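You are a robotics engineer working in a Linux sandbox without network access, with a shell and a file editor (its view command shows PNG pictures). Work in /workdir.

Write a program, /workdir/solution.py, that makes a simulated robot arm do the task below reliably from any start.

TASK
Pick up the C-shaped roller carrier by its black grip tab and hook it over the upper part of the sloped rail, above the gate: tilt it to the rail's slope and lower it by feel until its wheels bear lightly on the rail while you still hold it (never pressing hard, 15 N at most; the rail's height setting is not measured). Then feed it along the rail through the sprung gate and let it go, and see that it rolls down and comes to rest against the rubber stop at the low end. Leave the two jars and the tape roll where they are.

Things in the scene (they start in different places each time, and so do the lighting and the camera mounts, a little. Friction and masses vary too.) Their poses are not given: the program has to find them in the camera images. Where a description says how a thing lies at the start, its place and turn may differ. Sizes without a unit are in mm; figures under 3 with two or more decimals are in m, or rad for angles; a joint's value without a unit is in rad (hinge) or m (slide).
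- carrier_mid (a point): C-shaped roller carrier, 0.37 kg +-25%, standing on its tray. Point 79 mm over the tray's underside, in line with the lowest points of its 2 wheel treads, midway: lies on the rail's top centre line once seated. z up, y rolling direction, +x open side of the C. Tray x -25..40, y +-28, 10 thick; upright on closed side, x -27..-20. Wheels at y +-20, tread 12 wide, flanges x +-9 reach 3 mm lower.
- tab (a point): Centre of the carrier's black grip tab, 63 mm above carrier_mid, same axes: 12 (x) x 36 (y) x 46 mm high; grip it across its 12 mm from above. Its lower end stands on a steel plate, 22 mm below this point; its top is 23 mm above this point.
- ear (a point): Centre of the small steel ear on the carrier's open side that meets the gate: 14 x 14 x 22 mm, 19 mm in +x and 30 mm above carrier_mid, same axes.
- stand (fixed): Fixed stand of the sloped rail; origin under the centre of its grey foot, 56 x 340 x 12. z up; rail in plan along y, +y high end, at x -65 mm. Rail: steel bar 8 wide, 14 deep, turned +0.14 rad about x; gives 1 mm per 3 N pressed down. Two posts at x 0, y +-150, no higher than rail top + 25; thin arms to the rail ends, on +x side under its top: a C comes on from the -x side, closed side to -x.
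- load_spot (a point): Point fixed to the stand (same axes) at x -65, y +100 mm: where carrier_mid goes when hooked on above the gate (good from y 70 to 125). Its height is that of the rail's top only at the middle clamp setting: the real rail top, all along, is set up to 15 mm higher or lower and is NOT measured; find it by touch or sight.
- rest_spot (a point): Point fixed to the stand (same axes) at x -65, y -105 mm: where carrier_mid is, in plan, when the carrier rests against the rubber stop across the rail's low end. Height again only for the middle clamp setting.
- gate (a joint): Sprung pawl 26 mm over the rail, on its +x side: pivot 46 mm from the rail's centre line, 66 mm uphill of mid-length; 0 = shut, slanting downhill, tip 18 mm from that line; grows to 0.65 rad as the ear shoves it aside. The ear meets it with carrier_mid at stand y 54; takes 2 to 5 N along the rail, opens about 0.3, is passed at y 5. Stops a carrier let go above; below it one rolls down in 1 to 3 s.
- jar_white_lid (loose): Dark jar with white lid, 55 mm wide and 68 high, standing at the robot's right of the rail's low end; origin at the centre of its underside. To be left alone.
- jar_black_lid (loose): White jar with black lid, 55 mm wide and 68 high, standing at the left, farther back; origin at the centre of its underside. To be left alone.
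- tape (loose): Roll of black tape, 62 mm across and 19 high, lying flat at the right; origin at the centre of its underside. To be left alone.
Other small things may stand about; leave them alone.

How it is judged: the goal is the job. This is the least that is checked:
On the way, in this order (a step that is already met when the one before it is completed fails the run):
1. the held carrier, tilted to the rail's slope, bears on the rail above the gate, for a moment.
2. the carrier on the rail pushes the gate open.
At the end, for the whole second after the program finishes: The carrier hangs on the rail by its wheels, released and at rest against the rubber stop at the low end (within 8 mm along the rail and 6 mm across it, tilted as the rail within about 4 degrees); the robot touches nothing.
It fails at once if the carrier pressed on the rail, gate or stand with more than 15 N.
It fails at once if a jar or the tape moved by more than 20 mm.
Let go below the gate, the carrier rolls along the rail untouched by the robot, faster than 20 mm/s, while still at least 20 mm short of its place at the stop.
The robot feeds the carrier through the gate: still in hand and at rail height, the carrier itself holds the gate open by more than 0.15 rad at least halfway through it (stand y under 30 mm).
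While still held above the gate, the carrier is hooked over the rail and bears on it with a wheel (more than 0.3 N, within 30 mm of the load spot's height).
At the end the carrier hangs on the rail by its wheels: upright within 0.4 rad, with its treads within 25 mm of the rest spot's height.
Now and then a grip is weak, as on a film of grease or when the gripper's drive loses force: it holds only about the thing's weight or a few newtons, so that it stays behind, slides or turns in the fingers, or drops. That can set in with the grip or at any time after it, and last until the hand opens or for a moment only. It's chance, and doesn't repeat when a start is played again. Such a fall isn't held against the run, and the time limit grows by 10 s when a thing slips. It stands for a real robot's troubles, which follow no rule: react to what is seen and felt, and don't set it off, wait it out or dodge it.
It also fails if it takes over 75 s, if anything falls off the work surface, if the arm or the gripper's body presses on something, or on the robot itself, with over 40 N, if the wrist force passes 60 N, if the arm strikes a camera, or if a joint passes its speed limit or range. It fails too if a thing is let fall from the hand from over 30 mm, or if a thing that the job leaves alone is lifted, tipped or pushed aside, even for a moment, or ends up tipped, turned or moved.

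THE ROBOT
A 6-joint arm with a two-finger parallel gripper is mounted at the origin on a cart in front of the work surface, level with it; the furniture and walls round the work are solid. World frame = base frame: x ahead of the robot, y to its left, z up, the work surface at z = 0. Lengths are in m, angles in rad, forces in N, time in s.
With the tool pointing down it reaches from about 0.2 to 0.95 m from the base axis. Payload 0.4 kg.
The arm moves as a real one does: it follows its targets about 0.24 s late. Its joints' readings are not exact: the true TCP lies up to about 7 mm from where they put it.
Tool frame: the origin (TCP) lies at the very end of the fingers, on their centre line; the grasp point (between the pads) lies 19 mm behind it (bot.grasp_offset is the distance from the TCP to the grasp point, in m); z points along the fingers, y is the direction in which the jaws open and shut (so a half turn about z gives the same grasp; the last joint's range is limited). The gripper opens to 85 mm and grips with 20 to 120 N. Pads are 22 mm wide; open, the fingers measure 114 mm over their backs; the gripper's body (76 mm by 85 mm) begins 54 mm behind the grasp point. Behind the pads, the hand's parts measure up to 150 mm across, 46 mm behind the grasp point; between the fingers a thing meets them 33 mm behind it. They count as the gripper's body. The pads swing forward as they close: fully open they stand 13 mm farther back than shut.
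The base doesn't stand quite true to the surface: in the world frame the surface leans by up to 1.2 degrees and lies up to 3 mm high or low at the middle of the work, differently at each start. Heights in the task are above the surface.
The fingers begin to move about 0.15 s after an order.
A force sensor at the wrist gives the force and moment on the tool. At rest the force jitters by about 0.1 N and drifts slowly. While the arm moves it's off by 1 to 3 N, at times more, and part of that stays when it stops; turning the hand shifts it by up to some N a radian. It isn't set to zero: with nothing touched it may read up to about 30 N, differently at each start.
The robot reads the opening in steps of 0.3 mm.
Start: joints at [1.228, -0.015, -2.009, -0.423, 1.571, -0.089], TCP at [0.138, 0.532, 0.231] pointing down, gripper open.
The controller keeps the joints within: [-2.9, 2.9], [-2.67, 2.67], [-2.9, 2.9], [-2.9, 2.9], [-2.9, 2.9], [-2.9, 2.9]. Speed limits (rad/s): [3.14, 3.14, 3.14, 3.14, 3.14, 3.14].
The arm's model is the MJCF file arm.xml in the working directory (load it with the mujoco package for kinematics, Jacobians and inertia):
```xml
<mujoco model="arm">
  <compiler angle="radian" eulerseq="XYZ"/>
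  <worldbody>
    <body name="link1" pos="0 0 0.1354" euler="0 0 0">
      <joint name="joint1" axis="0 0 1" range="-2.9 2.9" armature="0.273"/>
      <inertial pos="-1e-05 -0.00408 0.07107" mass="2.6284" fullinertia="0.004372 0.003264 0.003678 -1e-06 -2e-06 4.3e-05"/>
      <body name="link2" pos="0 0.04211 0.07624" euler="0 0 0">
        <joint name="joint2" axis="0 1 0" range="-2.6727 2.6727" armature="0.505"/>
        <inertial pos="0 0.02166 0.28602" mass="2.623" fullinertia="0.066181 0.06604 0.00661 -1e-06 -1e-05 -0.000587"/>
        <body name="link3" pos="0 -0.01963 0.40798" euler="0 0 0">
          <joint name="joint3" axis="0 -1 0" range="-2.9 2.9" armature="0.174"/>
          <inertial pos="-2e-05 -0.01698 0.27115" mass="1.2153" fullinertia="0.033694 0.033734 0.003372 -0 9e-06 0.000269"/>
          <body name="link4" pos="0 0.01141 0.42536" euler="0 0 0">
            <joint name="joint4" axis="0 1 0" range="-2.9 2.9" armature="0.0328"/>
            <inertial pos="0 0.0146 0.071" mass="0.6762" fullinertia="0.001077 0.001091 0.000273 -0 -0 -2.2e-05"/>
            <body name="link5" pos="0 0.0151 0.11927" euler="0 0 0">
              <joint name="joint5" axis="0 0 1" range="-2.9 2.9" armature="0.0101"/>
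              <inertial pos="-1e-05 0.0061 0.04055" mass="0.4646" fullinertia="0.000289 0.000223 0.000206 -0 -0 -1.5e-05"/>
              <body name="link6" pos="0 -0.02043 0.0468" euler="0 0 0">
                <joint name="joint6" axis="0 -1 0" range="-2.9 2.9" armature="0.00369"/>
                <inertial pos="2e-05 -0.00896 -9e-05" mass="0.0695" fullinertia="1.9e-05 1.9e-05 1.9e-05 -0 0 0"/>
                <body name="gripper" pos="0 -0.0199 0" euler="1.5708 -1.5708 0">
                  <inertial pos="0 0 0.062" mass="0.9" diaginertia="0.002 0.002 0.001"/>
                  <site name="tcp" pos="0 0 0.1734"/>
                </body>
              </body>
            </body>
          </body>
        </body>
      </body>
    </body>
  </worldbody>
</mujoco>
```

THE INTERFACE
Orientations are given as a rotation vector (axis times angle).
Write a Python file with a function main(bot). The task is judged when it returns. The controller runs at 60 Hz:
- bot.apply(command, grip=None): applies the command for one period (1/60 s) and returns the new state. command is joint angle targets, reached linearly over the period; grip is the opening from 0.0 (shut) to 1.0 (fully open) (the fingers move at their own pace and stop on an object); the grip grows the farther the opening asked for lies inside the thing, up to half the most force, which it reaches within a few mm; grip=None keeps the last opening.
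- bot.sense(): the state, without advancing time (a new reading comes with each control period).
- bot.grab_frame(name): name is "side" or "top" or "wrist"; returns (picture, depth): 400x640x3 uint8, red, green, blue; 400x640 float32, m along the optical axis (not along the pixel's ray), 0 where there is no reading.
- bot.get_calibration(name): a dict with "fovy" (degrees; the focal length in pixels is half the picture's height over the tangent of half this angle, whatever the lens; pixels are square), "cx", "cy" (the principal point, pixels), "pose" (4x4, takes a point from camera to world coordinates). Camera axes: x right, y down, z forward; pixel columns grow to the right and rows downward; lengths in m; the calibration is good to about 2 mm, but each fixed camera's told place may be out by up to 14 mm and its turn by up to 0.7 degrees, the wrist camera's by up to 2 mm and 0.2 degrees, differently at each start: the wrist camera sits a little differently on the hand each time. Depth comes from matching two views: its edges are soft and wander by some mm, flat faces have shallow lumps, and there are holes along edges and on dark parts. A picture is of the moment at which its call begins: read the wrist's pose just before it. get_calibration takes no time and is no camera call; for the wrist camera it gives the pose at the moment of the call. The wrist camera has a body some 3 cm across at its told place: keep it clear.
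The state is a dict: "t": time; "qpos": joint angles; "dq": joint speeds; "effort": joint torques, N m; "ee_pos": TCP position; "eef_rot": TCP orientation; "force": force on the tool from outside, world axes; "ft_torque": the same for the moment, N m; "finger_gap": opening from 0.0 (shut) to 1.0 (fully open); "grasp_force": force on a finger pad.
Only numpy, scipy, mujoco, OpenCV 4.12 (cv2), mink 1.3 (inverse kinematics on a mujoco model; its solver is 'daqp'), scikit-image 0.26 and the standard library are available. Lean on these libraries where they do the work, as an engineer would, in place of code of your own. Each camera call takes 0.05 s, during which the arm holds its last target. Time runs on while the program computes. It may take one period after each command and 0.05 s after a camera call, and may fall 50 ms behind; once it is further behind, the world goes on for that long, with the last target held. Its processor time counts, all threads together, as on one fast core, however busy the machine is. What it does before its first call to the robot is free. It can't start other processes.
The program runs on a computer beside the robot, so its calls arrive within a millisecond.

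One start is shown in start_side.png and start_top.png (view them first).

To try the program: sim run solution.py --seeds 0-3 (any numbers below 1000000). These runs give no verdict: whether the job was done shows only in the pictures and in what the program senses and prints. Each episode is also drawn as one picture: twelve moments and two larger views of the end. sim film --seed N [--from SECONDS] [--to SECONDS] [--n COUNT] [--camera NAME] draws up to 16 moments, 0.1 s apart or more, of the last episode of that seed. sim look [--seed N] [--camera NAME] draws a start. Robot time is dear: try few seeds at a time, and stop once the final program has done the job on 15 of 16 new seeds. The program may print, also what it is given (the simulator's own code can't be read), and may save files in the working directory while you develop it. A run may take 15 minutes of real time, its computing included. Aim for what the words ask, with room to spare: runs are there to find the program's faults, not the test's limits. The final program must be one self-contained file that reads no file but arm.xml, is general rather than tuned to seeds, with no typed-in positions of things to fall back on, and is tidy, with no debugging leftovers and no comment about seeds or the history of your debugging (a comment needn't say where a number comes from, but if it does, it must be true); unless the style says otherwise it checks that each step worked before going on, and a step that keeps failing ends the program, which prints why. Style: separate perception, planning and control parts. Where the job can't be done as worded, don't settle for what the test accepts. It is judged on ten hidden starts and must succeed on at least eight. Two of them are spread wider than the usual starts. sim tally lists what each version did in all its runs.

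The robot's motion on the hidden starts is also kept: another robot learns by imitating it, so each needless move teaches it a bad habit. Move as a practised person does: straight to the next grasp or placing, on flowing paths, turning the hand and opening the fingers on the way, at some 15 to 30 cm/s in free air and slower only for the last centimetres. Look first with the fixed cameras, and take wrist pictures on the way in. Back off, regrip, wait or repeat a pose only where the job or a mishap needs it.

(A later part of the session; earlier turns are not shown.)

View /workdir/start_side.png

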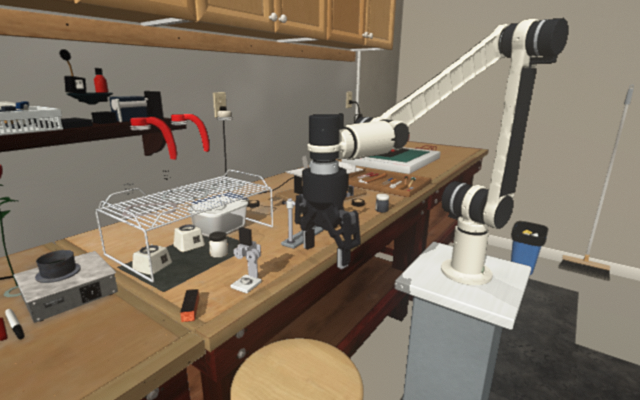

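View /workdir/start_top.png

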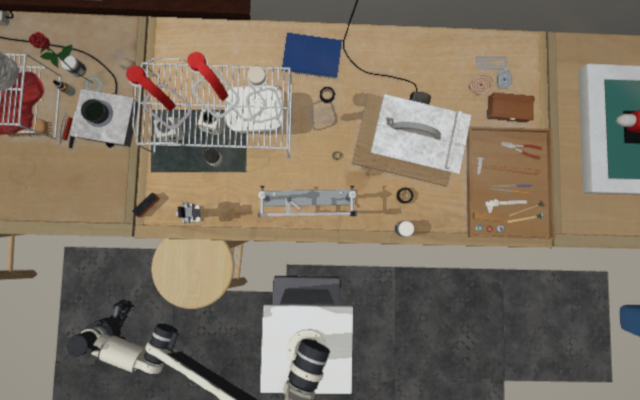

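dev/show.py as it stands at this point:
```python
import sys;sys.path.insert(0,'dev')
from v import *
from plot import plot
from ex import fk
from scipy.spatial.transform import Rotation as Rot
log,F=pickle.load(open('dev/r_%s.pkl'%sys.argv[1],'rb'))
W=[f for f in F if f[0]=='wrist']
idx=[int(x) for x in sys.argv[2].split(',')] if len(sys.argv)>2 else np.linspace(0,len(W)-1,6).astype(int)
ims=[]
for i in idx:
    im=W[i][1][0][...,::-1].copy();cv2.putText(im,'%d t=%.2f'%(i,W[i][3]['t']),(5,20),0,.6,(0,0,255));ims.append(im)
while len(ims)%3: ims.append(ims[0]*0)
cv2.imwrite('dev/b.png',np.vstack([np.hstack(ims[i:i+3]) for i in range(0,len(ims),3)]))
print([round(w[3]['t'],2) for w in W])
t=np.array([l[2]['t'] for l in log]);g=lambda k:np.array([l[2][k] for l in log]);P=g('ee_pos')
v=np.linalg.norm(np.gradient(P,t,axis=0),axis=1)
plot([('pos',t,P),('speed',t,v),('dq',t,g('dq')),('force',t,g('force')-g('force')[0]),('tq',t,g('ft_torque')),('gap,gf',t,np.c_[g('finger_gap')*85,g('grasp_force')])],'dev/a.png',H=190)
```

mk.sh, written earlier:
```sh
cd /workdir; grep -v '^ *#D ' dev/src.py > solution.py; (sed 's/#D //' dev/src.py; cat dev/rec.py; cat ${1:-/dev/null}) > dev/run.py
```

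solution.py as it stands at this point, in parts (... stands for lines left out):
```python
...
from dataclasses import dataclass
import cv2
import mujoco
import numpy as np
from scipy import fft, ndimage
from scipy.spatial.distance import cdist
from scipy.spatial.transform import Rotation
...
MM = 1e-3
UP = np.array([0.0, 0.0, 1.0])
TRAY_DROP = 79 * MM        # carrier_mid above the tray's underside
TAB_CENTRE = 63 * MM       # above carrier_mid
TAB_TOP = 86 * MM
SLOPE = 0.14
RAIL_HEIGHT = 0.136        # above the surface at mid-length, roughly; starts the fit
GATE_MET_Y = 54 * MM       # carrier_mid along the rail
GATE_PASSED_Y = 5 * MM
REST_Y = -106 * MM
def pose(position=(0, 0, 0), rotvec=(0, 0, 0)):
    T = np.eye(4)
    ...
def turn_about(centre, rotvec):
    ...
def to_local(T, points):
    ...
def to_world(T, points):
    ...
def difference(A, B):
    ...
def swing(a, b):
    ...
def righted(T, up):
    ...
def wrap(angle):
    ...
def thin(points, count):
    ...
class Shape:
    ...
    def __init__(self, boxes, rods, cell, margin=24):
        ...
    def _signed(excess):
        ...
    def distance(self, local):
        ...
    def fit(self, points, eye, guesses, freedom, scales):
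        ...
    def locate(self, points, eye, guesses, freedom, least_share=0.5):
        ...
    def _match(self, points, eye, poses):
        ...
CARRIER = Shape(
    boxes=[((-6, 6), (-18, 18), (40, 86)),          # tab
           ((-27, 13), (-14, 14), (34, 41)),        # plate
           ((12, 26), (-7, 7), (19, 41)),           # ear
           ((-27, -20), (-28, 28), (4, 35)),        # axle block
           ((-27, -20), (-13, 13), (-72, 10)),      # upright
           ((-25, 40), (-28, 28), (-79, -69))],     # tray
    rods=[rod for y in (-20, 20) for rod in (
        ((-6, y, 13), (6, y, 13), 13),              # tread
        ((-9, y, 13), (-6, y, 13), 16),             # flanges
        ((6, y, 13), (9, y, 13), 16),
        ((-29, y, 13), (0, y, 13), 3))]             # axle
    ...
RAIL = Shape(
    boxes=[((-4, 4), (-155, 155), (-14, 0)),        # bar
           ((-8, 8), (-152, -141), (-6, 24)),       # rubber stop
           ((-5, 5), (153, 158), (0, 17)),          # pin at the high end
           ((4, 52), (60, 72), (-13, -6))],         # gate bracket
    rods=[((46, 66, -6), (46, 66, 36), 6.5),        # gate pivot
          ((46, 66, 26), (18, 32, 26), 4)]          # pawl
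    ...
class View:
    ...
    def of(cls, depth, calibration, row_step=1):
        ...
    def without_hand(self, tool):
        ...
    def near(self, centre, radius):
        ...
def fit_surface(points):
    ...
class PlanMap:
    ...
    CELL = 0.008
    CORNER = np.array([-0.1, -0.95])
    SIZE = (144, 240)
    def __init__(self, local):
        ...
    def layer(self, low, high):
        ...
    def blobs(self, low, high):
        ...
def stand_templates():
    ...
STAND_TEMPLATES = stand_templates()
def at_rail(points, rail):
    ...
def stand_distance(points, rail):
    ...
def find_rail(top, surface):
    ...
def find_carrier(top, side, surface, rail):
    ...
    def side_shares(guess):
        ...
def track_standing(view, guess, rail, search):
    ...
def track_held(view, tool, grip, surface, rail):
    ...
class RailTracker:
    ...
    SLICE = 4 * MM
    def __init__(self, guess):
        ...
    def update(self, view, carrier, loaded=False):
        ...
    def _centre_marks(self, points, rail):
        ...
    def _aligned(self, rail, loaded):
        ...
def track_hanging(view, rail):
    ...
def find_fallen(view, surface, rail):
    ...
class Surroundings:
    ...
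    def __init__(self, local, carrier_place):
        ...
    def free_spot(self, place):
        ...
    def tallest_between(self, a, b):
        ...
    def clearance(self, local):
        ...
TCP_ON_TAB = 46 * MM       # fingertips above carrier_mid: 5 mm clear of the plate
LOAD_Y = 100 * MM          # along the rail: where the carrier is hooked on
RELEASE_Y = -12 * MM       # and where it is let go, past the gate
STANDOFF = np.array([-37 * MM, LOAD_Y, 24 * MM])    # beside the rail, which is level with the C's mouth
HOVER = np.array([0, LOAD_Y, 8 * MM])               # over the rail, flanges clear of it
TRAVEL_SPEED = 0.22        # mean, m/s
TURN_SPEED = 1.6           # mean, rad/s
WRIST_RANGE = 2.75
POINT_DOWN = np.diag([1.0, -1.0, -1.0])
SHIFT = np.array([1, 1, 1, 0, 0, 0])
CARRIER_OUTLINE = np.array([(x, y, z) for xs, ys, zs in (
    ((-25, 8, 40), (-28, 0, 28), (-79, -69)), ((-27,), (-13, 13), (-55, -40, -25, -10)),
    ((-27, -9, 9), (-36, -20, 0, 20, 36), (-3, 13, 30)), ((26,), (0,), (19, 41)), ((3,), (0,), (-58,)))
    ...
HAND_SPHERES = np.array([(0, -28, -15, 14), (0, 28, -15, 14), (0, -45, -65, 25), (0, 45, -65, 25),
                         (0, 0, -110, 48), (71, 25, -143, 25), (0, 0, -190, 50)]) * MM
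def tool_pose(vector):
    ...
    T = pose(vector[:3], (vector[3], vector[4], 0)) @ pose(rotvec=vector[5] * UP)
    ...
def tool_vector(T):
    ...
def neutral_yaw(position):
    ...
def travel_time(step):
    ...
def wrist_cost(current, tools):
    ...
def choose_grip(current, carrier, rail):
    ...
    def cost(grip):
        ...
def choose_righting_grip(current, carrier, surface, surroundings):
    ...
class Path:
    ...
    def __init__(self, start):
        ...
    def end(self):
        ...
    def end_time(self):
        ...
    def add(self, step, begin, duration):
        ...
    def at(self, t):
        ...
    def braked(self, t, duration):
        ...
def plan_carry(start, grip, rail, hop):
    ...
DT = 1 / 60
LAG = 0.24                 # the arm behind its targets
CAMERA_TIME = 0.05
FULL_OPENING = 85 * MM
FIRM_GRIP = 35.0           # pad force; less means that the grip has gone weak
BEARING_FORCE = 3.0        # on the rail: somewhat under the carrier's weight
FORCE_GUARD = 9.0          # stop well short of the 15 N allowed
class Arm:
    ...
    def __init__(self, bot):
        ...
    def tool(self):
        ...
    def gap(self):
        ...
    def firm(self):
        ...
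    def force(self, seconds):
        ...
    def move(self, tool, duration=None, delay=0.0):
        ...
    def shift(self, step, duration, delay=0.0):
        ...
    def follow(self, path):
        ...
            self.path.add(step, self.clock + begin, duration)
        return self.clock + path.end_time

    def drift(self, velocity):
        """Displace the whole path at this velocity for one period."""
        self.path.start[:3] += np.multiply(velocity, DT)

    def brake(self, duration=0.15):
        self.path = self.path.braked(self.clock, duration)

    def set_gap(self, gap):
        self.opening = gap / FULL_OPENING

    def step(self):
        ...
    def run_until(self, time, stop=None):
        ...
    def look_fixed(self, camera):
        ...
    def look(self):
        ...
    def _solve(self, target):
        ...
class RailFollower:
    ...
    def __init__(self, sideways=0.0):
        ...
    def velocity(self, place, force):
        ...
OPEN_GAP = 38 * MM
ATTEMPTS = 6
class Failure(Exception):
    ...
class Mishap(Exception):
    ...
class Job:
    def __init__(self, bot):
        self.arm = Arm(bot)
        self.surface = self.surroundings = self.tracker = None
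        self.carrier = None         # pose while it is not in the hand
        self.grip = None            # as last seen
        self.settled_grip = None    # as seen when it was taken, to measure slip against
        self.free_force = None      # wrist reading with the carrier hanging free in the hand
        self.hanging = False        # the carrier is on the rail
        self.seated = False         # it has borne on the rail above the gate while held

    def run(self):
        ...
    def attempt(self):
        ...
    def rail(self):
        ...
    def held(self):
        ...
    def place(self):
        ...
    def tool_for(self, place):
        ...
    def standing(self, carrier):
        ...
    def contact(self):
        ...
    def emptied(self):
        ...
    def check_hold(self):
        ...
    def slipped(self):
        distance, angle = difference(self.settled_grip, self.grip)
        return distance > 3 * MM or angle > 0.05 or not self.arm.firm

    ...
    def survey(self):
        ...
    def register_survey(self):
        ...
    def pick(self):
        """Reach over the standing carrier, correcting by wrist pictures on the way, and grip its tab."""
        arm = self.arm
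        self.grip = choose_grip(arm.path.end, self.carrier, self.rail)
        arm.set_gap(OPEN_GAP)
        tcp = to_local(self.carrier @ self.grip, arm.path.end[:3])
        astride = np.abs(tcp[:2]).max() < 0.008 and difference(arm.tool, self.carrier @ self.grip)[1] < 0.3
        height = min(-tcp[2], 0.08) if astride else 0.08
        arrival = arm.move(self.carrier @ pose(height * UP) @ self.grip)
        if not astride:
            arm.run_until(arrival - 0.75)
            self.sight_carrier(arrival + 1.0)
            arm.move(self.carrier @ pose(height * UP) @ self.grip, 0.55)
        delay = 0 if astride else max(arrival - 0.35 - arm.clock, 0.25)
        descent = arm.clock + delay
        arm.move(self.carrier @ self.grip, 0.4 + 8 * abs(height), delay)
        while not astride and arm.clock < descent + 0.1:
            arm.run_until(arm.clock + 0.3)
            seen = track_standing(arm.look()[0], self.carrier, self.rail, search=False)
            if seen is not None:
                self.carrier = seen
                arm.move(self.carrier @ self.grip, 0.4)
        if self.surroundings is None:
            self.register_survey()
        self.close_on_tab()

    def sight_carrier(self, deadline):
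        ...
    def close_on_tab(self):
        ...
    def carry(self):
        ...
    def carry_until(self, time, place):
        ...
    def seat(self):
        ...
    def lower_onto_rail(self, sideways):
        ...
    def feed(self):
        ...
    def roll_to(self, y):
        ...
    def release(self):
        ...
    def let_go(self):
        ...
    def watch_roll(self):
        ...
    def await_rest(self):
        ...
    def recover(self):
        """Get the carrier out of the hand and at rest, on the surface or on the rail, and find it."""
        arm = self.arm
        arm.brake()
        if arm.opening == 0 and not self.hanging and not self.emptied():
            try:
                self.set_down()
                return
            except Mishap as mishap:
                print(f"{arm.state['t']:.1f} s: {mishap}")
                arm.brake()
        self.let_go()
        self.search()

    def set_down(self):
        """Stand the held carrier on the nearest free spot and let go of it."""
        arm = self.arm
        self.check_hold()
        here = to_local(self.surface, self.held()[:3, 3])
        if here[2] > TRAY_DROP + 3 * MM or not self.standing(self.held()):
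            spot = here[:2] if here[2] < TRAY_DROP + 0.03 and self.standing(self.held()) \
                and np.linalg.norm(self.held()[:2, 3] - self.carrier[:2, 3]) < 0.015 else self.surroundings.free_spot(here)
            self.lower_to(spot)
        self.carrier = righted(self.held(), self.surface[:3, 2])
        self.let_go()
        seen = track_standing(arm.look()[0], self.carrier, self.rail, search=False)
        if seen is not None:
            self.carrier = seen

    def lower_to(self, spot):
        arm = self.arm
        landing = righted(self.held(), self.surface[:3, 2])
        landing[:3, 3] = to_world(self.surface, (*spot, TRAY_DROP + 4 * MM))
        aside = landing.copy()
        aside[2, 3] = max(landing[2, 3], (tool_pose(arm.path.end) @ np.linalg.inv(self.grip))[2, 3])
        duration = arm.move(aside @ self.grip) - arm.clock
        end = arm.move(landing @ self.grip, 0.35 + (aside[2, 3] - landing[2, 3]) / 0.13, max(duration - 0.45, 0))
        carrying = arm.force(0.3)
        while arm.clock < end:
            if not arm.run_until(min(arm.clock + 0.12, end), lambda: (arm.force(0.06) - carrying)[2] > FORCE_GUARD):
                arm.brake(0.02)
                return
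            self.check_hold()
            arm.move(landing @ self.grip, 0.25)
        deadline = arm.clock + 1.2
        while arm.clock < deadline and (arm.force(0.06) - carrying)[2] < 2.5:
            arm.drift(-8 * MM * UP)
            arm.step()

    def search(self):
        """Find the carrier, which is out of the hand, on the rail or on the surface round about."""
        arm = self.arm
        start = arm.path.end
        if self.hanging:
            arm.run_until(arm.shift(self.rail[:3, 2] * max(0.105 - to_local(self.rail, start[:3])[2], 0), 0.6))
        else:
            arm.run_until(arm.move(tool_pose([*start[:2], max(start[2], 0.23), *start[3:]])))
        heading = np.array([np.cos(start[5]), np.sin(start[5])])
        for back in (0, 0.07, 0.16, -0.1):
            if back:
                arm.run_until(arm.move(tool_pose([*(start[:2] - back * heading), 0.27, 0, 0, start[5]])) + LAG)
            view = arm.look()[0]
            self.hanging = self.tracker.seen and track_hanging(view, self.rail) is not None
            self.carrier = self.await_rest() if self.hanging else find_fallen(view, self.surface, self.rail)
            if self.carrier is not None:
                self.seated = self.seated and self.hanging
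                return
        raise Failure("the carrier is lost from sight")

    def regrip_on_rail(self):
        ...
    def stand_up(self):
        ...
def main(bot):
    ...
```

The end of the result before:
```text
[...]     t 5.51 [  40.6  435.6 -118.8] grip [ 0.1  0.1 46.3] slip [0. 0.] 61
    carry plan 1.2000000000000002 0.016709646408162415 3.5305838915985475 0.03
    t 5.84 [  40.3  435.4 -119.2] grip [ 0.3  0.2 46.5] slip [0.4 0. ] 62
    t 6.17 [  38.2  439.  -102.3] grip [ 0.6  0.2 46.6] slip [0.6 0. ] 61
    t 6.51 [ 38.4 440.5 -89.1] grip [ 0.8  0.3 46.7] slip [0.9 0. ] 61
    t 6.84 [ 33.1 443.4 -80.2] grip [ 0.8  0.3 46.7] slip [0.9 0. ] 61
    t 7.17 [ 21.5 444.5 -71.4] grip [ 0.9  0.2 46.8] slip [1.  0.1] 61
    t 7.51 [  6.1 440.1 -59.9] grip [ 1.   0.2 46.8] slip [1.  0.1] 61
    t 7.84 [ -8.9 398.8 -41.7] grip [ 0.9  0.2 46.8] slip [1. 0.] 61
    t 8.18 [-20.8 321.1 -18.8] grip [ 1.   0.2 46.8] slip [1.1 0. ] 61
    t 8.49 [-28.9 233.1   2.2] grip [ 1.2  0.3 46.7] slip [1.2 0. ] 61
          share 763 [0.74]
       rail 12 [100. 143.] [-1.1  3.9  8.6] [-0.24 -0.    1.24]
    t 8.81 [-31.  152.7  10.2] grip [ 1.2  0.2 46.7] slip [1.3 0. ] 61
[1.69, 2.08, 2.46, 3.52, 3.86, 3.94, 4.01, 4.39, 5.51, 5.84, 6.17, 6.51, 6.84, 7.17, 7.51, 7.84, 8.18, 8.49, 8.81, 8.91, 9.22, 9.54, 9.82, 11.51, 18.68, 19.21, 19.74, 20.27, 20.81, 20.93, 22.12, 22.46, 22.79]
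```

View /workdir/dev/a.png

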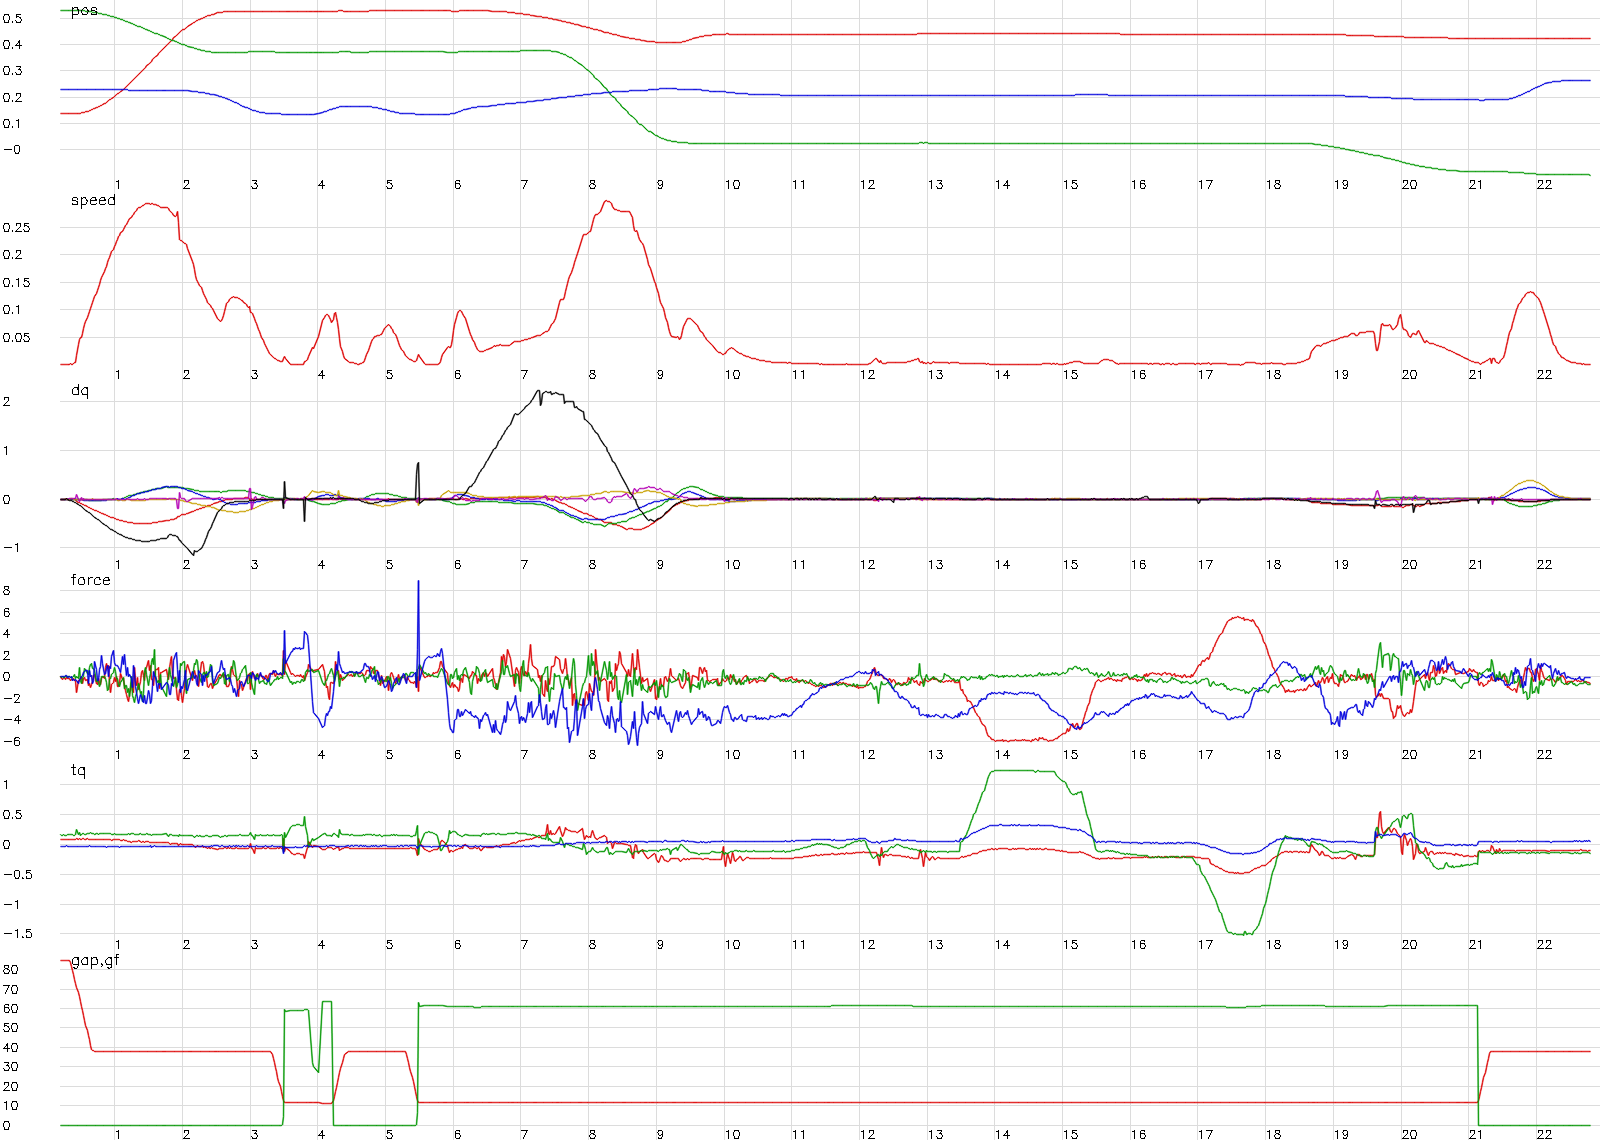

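```bash
cd /workdir; python - <<'E'
s=open('dev/src.py').read()
def rep(a,b):
    global s
    assert s.count(a)>=1,a
    s=s.replace(a,b)
a=s.index("    def set_down");b=s.index("    def search")
s=s[:a]+'''    def set_down(self):
        """Stand the held carrier back where it was, or else on the nearest free spot, and let go of it."""
        arm = self.arm
        aimed = tool_pose(arm.path.end) @ np.linalg.inv(self.grip)
        landing = righted(aimed, self.surface[:3, 2])
        spot = to_local(self.surface, landing[:3, 3])[:2]
        if not (self.standing(self.carrier) and np.linalg.norm((landing - self.carrier)[:2, 3]) < 0.01):
            spot = self.surroundings.free_spot(spot)
        landing[:3, 3] = to_world(self.surface, (*spot, TRAY_DROP + 0.5 * MM))
        drop = aimed[2, 3] - landing[2, 3]
        duration = arm.move(pose(drop * UP) @ landing @ self.grip) - arm.clock
        end = arm.move(landing @ self.grip, 0.35 + abs(drop) / 0.13, max(duration - 0.5, 0)) + LAG
        carrying = arm.force(0.3)
        while arm.clock < end:
            if not arm.run_until(arm.clock + 0.1, lambda: np.linalg.norm(arm.force(0.06) - carrying) > FORCE_GUARD):
                arm.brake(0.02)
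                break
            self.check_hold()
            arm.move(landing @ self.grip, 0.25)
        if to_local(self.surface, self.held()[:3, 3])[2] > TRAY_DROP + 0.015:
            raise Failure("the carrier meets something on its way down to the surface")
        arm.brake(0.02)
        self.carrier = righted(self.held(), self.surface[:3, 2])
        self.let_go()
        self.carrier = track_standing(arm.look()[0], self.carrier, self.rail, search=False) if self.standing(self.held()) else None
        if self.carrier is None:
            raise Mishap("the carrier does not stand where it was set down")

'''+s[b:]
rep("        arm.brake()\n        if arm.opening","        arm.brake(0.08)\n        if arm.opening")
rep("                arm.brake()\n        self.let_go()","                arm.brake(0.08)\n        self.let_go()")
rep("def brake(self, duration=0.15)","def brake(self, duration)")
rep("track_standing(arm.look()[0], self.carrier, self.rail, search=False) if self.standing(self.held()) else None","track_standing(arm.look()[0], self.carrier, self.rail, search=False)")
rep('''        self.carrier = righted(self.held(), self.surface[:3, 2])
        self.let_go()
        self.carrier = track_standing(arm.look()[0], self.carrier, self.rail, search=False)
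''','''        expected = righted(self.held(), self.surface[:3, 2])
        self.let_go()
        self.carrier = track_standing(arm.look()[0], expected, self.rail, search=False)
''')
open('dev/src.py','w').write(s)
E
cat > dev/inj.py <<'E'
_st={'on':False,'done':False}
def inject(s,g):
    j=s.job
    if j.grip is None or j.tracker is None or _st['done'] or getattr(j,'settled_grip',None) is None: return g
    p=j.place()
    if not _st['on'] and g==0 and (WHEN): _st['on']=True;_st['t']=j.arm.clock;print('INJECT',j.arm.state['t'],(p*1e3).round())
    if _st['on']:
        if g!=0 or j.arm.clock-_st['t']>DUR: _st['done']=True;return g
        return GAP/85
    return g
E
cat > dev/inj.sh <<'E'
cd /workdir; sed "s/WHEN/$2/; s/GAP/$3/; s/DUR/$4/" dev/inj.py > dev/i.py; sh dev/mk.sh dev/i.py; sim run dev/run.py --seeds $1 > dev/o.txt; grep -v '^    t \|   rail \|share' dev/o.txt
E
sh dev/inj.sh 6,8 'p[1]<.245' 11.2 9;  grep -A14 INJECT dev/o.txt
```

```text
seed 6: ran (14.82 s, 0.07 s of it while the program computed)
  printed:
    carry plan 1.05 0.018103666486643466 2.5505197414190297 0.03
    INJECT 5.825 [-23. 233.  -5.]
    seated 8.8417 [  0.5 100.   -0.5] [-0.7  0.5  2.9]
    rest 13.475 [   0.8 -106.3   -0.5] [-0.1  1.1 -0.1]
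    done: the carrier hangs on the rail, at rest against the stop
    key 32371
seed 8: ran (13.59 s, 0.07 s of it while the program computed)
  printed:
    carry plan 0.44999999999999996 0.016185852145188365 1.8397420945378253 0.03
    INJECT 3.4083 [-24. 239. -97.]
    seated 7.925 [  0.3 100.   -0.6] [-0.4 -0.1  2.9]
    rest 12.2417 [  -0.4 -104.9   -0.5] [-0.3  0.2  0. ]
    done: the carrier hangs on the rail, at rest against the stop
    key 69222
seed 6 drawn, picture: /workdir/pics/film_31_6.png
seed 8 drawn, picture: /workdir/pics/film_31_8.png
2 run
    INJECT 5.825 [-23. 233.  -5.]
    t 6.09 [-31.2 174.4  13.2] grip [ 2.1  0.2 46.7] slip [0.1 0.1] 47
       rail 23 [ 36. 141.] [-1.3  0.3  0.5] [-0.14  0.   -0.6 ]
    t 6.21 [-31.9 147.9  18.1] grip [ 2.1  0.2 46.7] slip [0.1 0.1] 46
       rail 30 [  9. 140.] [ 0.  -0.1  0.1] [-0.04  0.    0.1 ]
    t 6.54 [-31.8 104.4  25.3] grip [ 2.   0.2 46.7] slip [0.1 0.1] 47
       rail 33 [-35. 108.] [-0.1 -0.1  0.1] [-0.08  0.   -0.12]
    t 6.88 [-14.1 100.1  21.9] grip [ 2.1  0.2 46.7] slip [0.1 0.1] 47
       rail 24 [-36.  55.] [0.  0.2 0. ] [-0.01  0.    0.07]
    t 7.14 [-2.2 99.4 14.9] grip [ 2.2  0.3 46.7] slip [0.2 0.1] 47
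       rail 24 [-35.  55.] [0.1 0.  0. ] [-0.02  0.    0.03]
    t 8.84 [  0.5 100.   -0.5] grip [ 2.1  0.2 46.8] slip [0.1 0.2] 47
    seated 8.8417 [  0.5 100.   -0.5] [-0.7  0.5  2.9]
    t 9.41 [ 0.6 96.  -1.1] grip [ 2.1  0.2 46.8] slip [0.1 0. ] 47
       rail 24 [-34.  55.] [ 0.1 -0.  -0. ] [-0.  0. -0.]
--
    INJECT 3.4083 [-24. 239. -97.]
    t 3.74 [-25.  238.1 -97.7] grip [-0.1  0.2 46.5] slip [0.2 0.1] 48
    t 4.08 [-26.3 240.3 -79.5] grip [-0.1  0.3 46.6] slip [0.4 0.1] 48
    t 4.39 [-27.9 243.6 -55.2] grip [-0.1  0.3 46.7] slip [0.4 0.1] 48
    t 4.72 [-31.2 228.7 -20. ] grip [-0.1  0.4 46.7] slip [0.5 0.1] 48
    t 5.06 [-33.3 165.2  12.4] grip [-0.1  0.3 46.8] slip [0.5 0.1] 48
          share 403 [0.6]
       rail 7 [ 36. 140.] [-1.6 -1.4  8.5] [-0.1   0.   -0.66]
    t 5.29 [-32.4 121.8  14.9] grip [-0.1  0.3 46.8] slip [0.5 0.2] 48
          share 997 [0.75]
       rail 18 [-16. 144.] [-0.2  1.8  0.2] [-0.07 -0.   -0.16]
    t 5.62 [-34.9  99.2  20.7] grip [-0.1  0.3 46.7] slip [0.5 0.3] 48
          share 1113 [0.79]
       rail 17 [ 47. 143.] [ 0.  -0.1  0.1] [ 0.06  0.   -0.02]
    t 5.96 [-14.6 100.3  21.9] grip [-0.1  0.3 46.7] slip [0.5 0.3] 48
```

```bash
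cd /workdir; sed -i "s/\\\\|   rail \\\\|share/\\\\|^       rail \\\\|share/" dev/inj.sh; sed -i 's/dev\/o.txt; grep.*/dev\/o.txt; grep -Ev "^    t |^       rail |  share [0-9]" dev\/o.txt/' dev/inj.sh; sh dev/inj.sh 7 'p[1]<.36 and p[2]>-.08' 11.8 9;  grep -A14 INJECT dev/o.txt;  sh dev/inj.sh 0,3,9 'p[1]<.30 and p[2]>-.05' 14 .4
```

```text
seed 7: ran (18.68 s, 0.22 s of it while the program computed)
  peaks (forces smoothed over 0.04 s; joint_speed as a share of its limit): {'wrist_N': 4.1, 'joint_speed': 0.41}
  printed:
    carry plan 0.0 0.01738396709870027 1.885067307636898 0.03
    INJECT 4.325 [-40. 344. -79.]
    4.5 s: the grip has gone weak
    6.1 s: the carrier does not stand where it was set down
    found False [[ 0.907 -0.421 -0.008  0.523]
     [ 0.421  0.907 -0.018  0.305]
     [ 0.015  0.013  1.     0.09 ]
     [ 0.     0.     0.     1.   ]]
    carry plan 0.3 0.016933687228214325 1.7430679621308127 0.03
    seated 12.9833 [  0.5 100.   -0.3] [0.  0.5 3. ]
    rest 17.3333 [   0.7 -105.6   -0.5] [ 0.2 -0.1 -0.1]
    done: the carrier hangs on the rail, at rest against the stop
    key 31885
seed 7 drawn, picture: /workdir/pics/film_32_7.png
1 run
    INJECT 4.325 [-40. 344. -79.]
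    t 4.51 [-38.1 327.6 -60.7] grip [ 0.4  0.4 46.5] slip [0.5 0.3] 13
    4.5 s: the grip has gone weak
    t 4.67 [-37.2 298.5 -42.6] grip [ 0.6  0.4 46.5] slip [0.6 0.3] 9
    t 4.84 [-34.2 270.2 -30. ] grip [ 0.8  0.5 46.5] slip [0.8 0.4] 9
    t 5.01 [-35.7 260.  -35.2] grip [ 0.9  0.5 46.5] slip [0.9 0.3] 9
    t 5.17 [-37.1 256.2 -50.7] grip [ 1.   0.5 46.6] slip [1.  0.3] 9
    t 5.34 [-39.2 254.4 -70.5] grip [ 1.   0.5 46.6] slip [1.  0.3] 9
    t 5.51 [-39.2 251.4 -84.5] grip [ 1.   0.4 46.6] slip [1.  0.3] 9
    t 5.67 [-38.6 250.1 -90. ] grip [ 0.9  0.3 46.6] slip [0.9 0.2] 9
    6.1 s: the carrier does not stand where it was set down
          share 2242 [0.39]
          share 1423 [0.35]
          share 897 [0.52]
          share 915 [0.39]
seed 0: stopped at 11.13 s: joint 4 passed its speed limit (11.13 s, 0.31 s of it while the program computed)
  peaks (forces smoothed over 0.04 s; joint_speed as a share of its limit): {'wrist_N': 5.19, 'joint_speed': 1.1}
  printed:
    carry plan 0.15 0.018497345581724958 2.9630041850470956 0.03
    INJECT 5.475 [-47. 299. -22.]
    5.7 s: the grip has gone weak
    5.8 s: the carrier has left the fingers
    found False [[-0.011 -0.581 -0.814  0.406]
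     [-0.021  0.814 -0.581  0.07 ]
     [ 1.     0.011 -0.021  0.035]
     [ 0.     0.     0.     1.   ]]
    key 79277
seed 3: ran (16.53 s, 0.72 s of it while the program computed)
  peaks (forces smoothed over 0.04 s; joint_speed as a share of its limit): {'wrist_N': 5.32, 'joint_speed': 0.7}
  printed:
    carry plan 1.3499999999999999 0.017981239520876505 3.246471674068962 0.03
    3.6 s: the grip has gone weak
    4.7 s: the carrier does not stand where it was set down
    found False [[-0.877  0.479 -0.027  0.504]
     [-0.479 -0.878 -0.011  0.414]
     [-0.029  0.003  1.     0.084]
     [ 0.     0.     0.     1.   ]]
    carry plan 1.2 0.016112245484401613 3.1000549677426292 0.03
    INJECT 9.7333 [-37. 297.  -4.]
    9.9 s: the grip has gone weak
    10.1 s: the carrier has left the fingers
    stopped: the carrier is lost from sight
    key 58770
seed 9: ran (17.43 s, 0.07 s of it while the program computed)
  peaks (forces smoothed over 0.04 s; joint_speed as a share of its limit): {'wrist_N': 5.0, 'joint_speed': 0.37}
  printed:
    carry plan 0.0 0.024 1.5574289340238723 0.03
    INJECT 4.7833 [-70. 247. -48.]
    5.0 s: the grip has gone weak
    5.1 s: the carrier has left the fingers
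    found False [[ 0.994 -0.111  0.002  0.474]
     [ 0.111  0.994  0.002  0.262]
     [-0.002 -0.002  1.     0.083]
     [ 0.     0.     0.     1.   ]]
    carry plan 0.3 0.016141534439409303 1.56 0.03
    seated 11.7667 [  0.3 100.   -0.7] [-0.5 -0.2  2.5]
    rest 16.0833 [  -0.3 -104.9   -1.4] [ 0.3 -0.3 -0.3]
    done: the carrier hangs on the rail, at rest against the stop
    key 03917
seed 0 drawn, picture: /workdir/pics/film_35_0.png
seed 3 drawn, picture: /workdir/pics/film_35_3.png
seed 9 drawn, picture: /workdir/pics/film_35_9.png
3 run
```

View /workdir/pics/film_35_0.png

```bash
cd /workdir; grep -A30 'seed 3: ran' dev/o.txt; python dev/show.py 58770 4,5,8,9,10,-4,-3,-2,-1
```

View /workdir/dev/b.png

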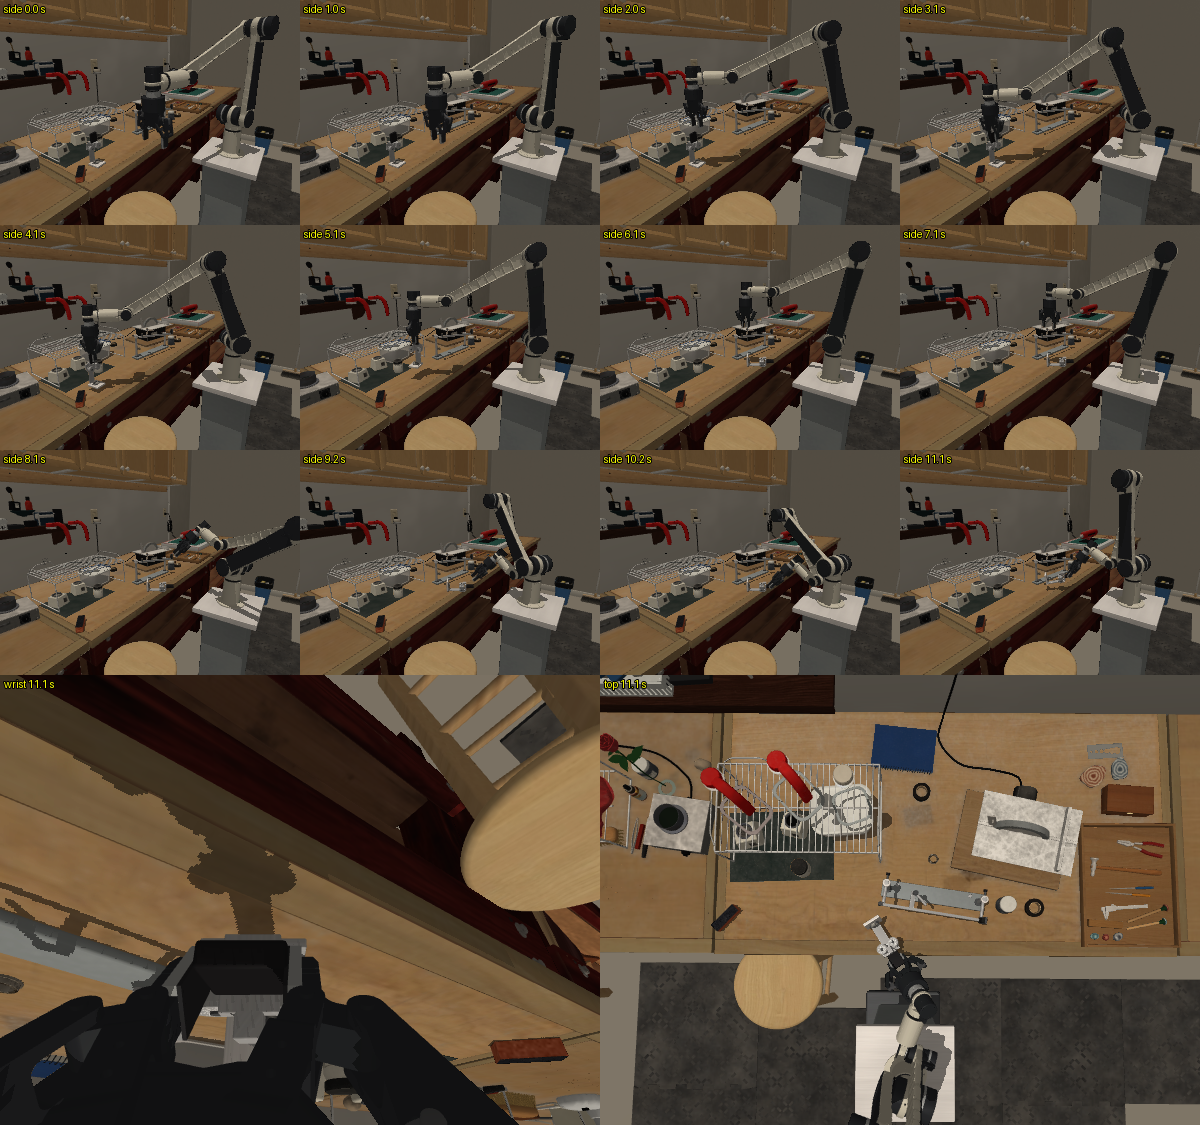

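```text
seed 3: ran (16.53 s, 0.72 s of it while the program computed)
  peaks (forces smoothed over 0.04 s; joint_speed as a share of its limit): {'wrist_N': 5.32, 'joint_speed': 0.7}
  printed:
    t 3.31 [  22.   349.6 -105.8] grip [ 0.3  0.  46.4] slip [0. 0.] 61
    carry plan 1.3499999999999999 0.017981239520876505 3.246471674068962 0.03
    t 3.56 [  22.2  349.7 -106.1] grip [ 0.5  0.1 46.6] slip [0.3 0. ] 26
    3.6 s: the grip has gone weak
    t 3.74 [  19.7  348.1 -105.7] grip [ 0.8  0.1 46.9] slip [0.7 0. ] 21
    t 3.92 [  20.7  348.7 -106.3] grip [ 0.9  0.  52.9] slip [6.6 0.3] 17
    t 4.11 [  22.3  349.9 -106.1] grip [ 1.  -0.  53.2] slip [6.9 0.3] 21
    t 4.28 [  23.   350.4 -106.4] grip [ 1.  -0.1 53.3] slip [7.  0.3] 22
    4.7 s: the carrier does not stand where it was set down
          share 1028 [0.42]
    found False [[-0.877  0.479 -0.027  0.504]
     [-0.479 -0.878 -0.011  0.414]
     [-0.029  0.003  1.     0.084]
     [ 0.     0.     0.     1.   ]]
    t 7.38 [  22.7  350.3 -106. ] grip [ 0.3 -0.  46.3] slip [0. 0.] 61
    carry plan 1.2 0.016112245484401613 3.1000549677426292 0.03
    t 7.72 [  22.5  350.2 -106.3] grip [ 0.6 -0.  46.5] slip [0.3 0. ] 61
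    t 8.05 [ 21.2 352.3 -89.7] grip [ 0.9  0.  46.6] slip [0.7 0.1] 60
    t 8.37 [ 20.5 354.2 -74.9] grip [ 1.1  0.  46.8] slip [0.9 0.1] 60
    t 8.68 [ 13.8 356.2 -63.5] grip [ 1.3  0.  46.8] slip [1.1 0.1] 60
    t 9.0 [  0.7 357.9 -51.5] grip [ 1.4 -0.  46.8] slip [1.2 0.1] 60
    t 9.32 [-15.  355.8 -37.5] grip [ 1.5 -0.  46.8] slip [1.3 0.2] 60
          share 596 [0.47]
    t 9.63 [-27.5 317.5 -19.1] grip [ 1.3  0.  46.9] slip [1.2 0.2] 60
          share 802 [0.61]
       rail 13 [ 88. 143.] [ 3.2 -1.2 -8. ] [-0.03 -0.   -1.24]
    INJECT 9.7333 [-37. 297.  -4.]
    t 9.92 [-39.5 252.2   4.1] grip [ 1.9 -0.1 49.9] slip [3.9 0.2] 0
[1.48, 1.86, 2.24, 3.31, 3.56, 3.74, 3.92, 4.11, 4.28, 4.66, 5.78, 7.38, 7.72, 8.05, 8.37, 8.68, 9.0, 9.32, 9.63, 9.92, 10.08, 10.83, 11.93, 13.13, 15.1]
```

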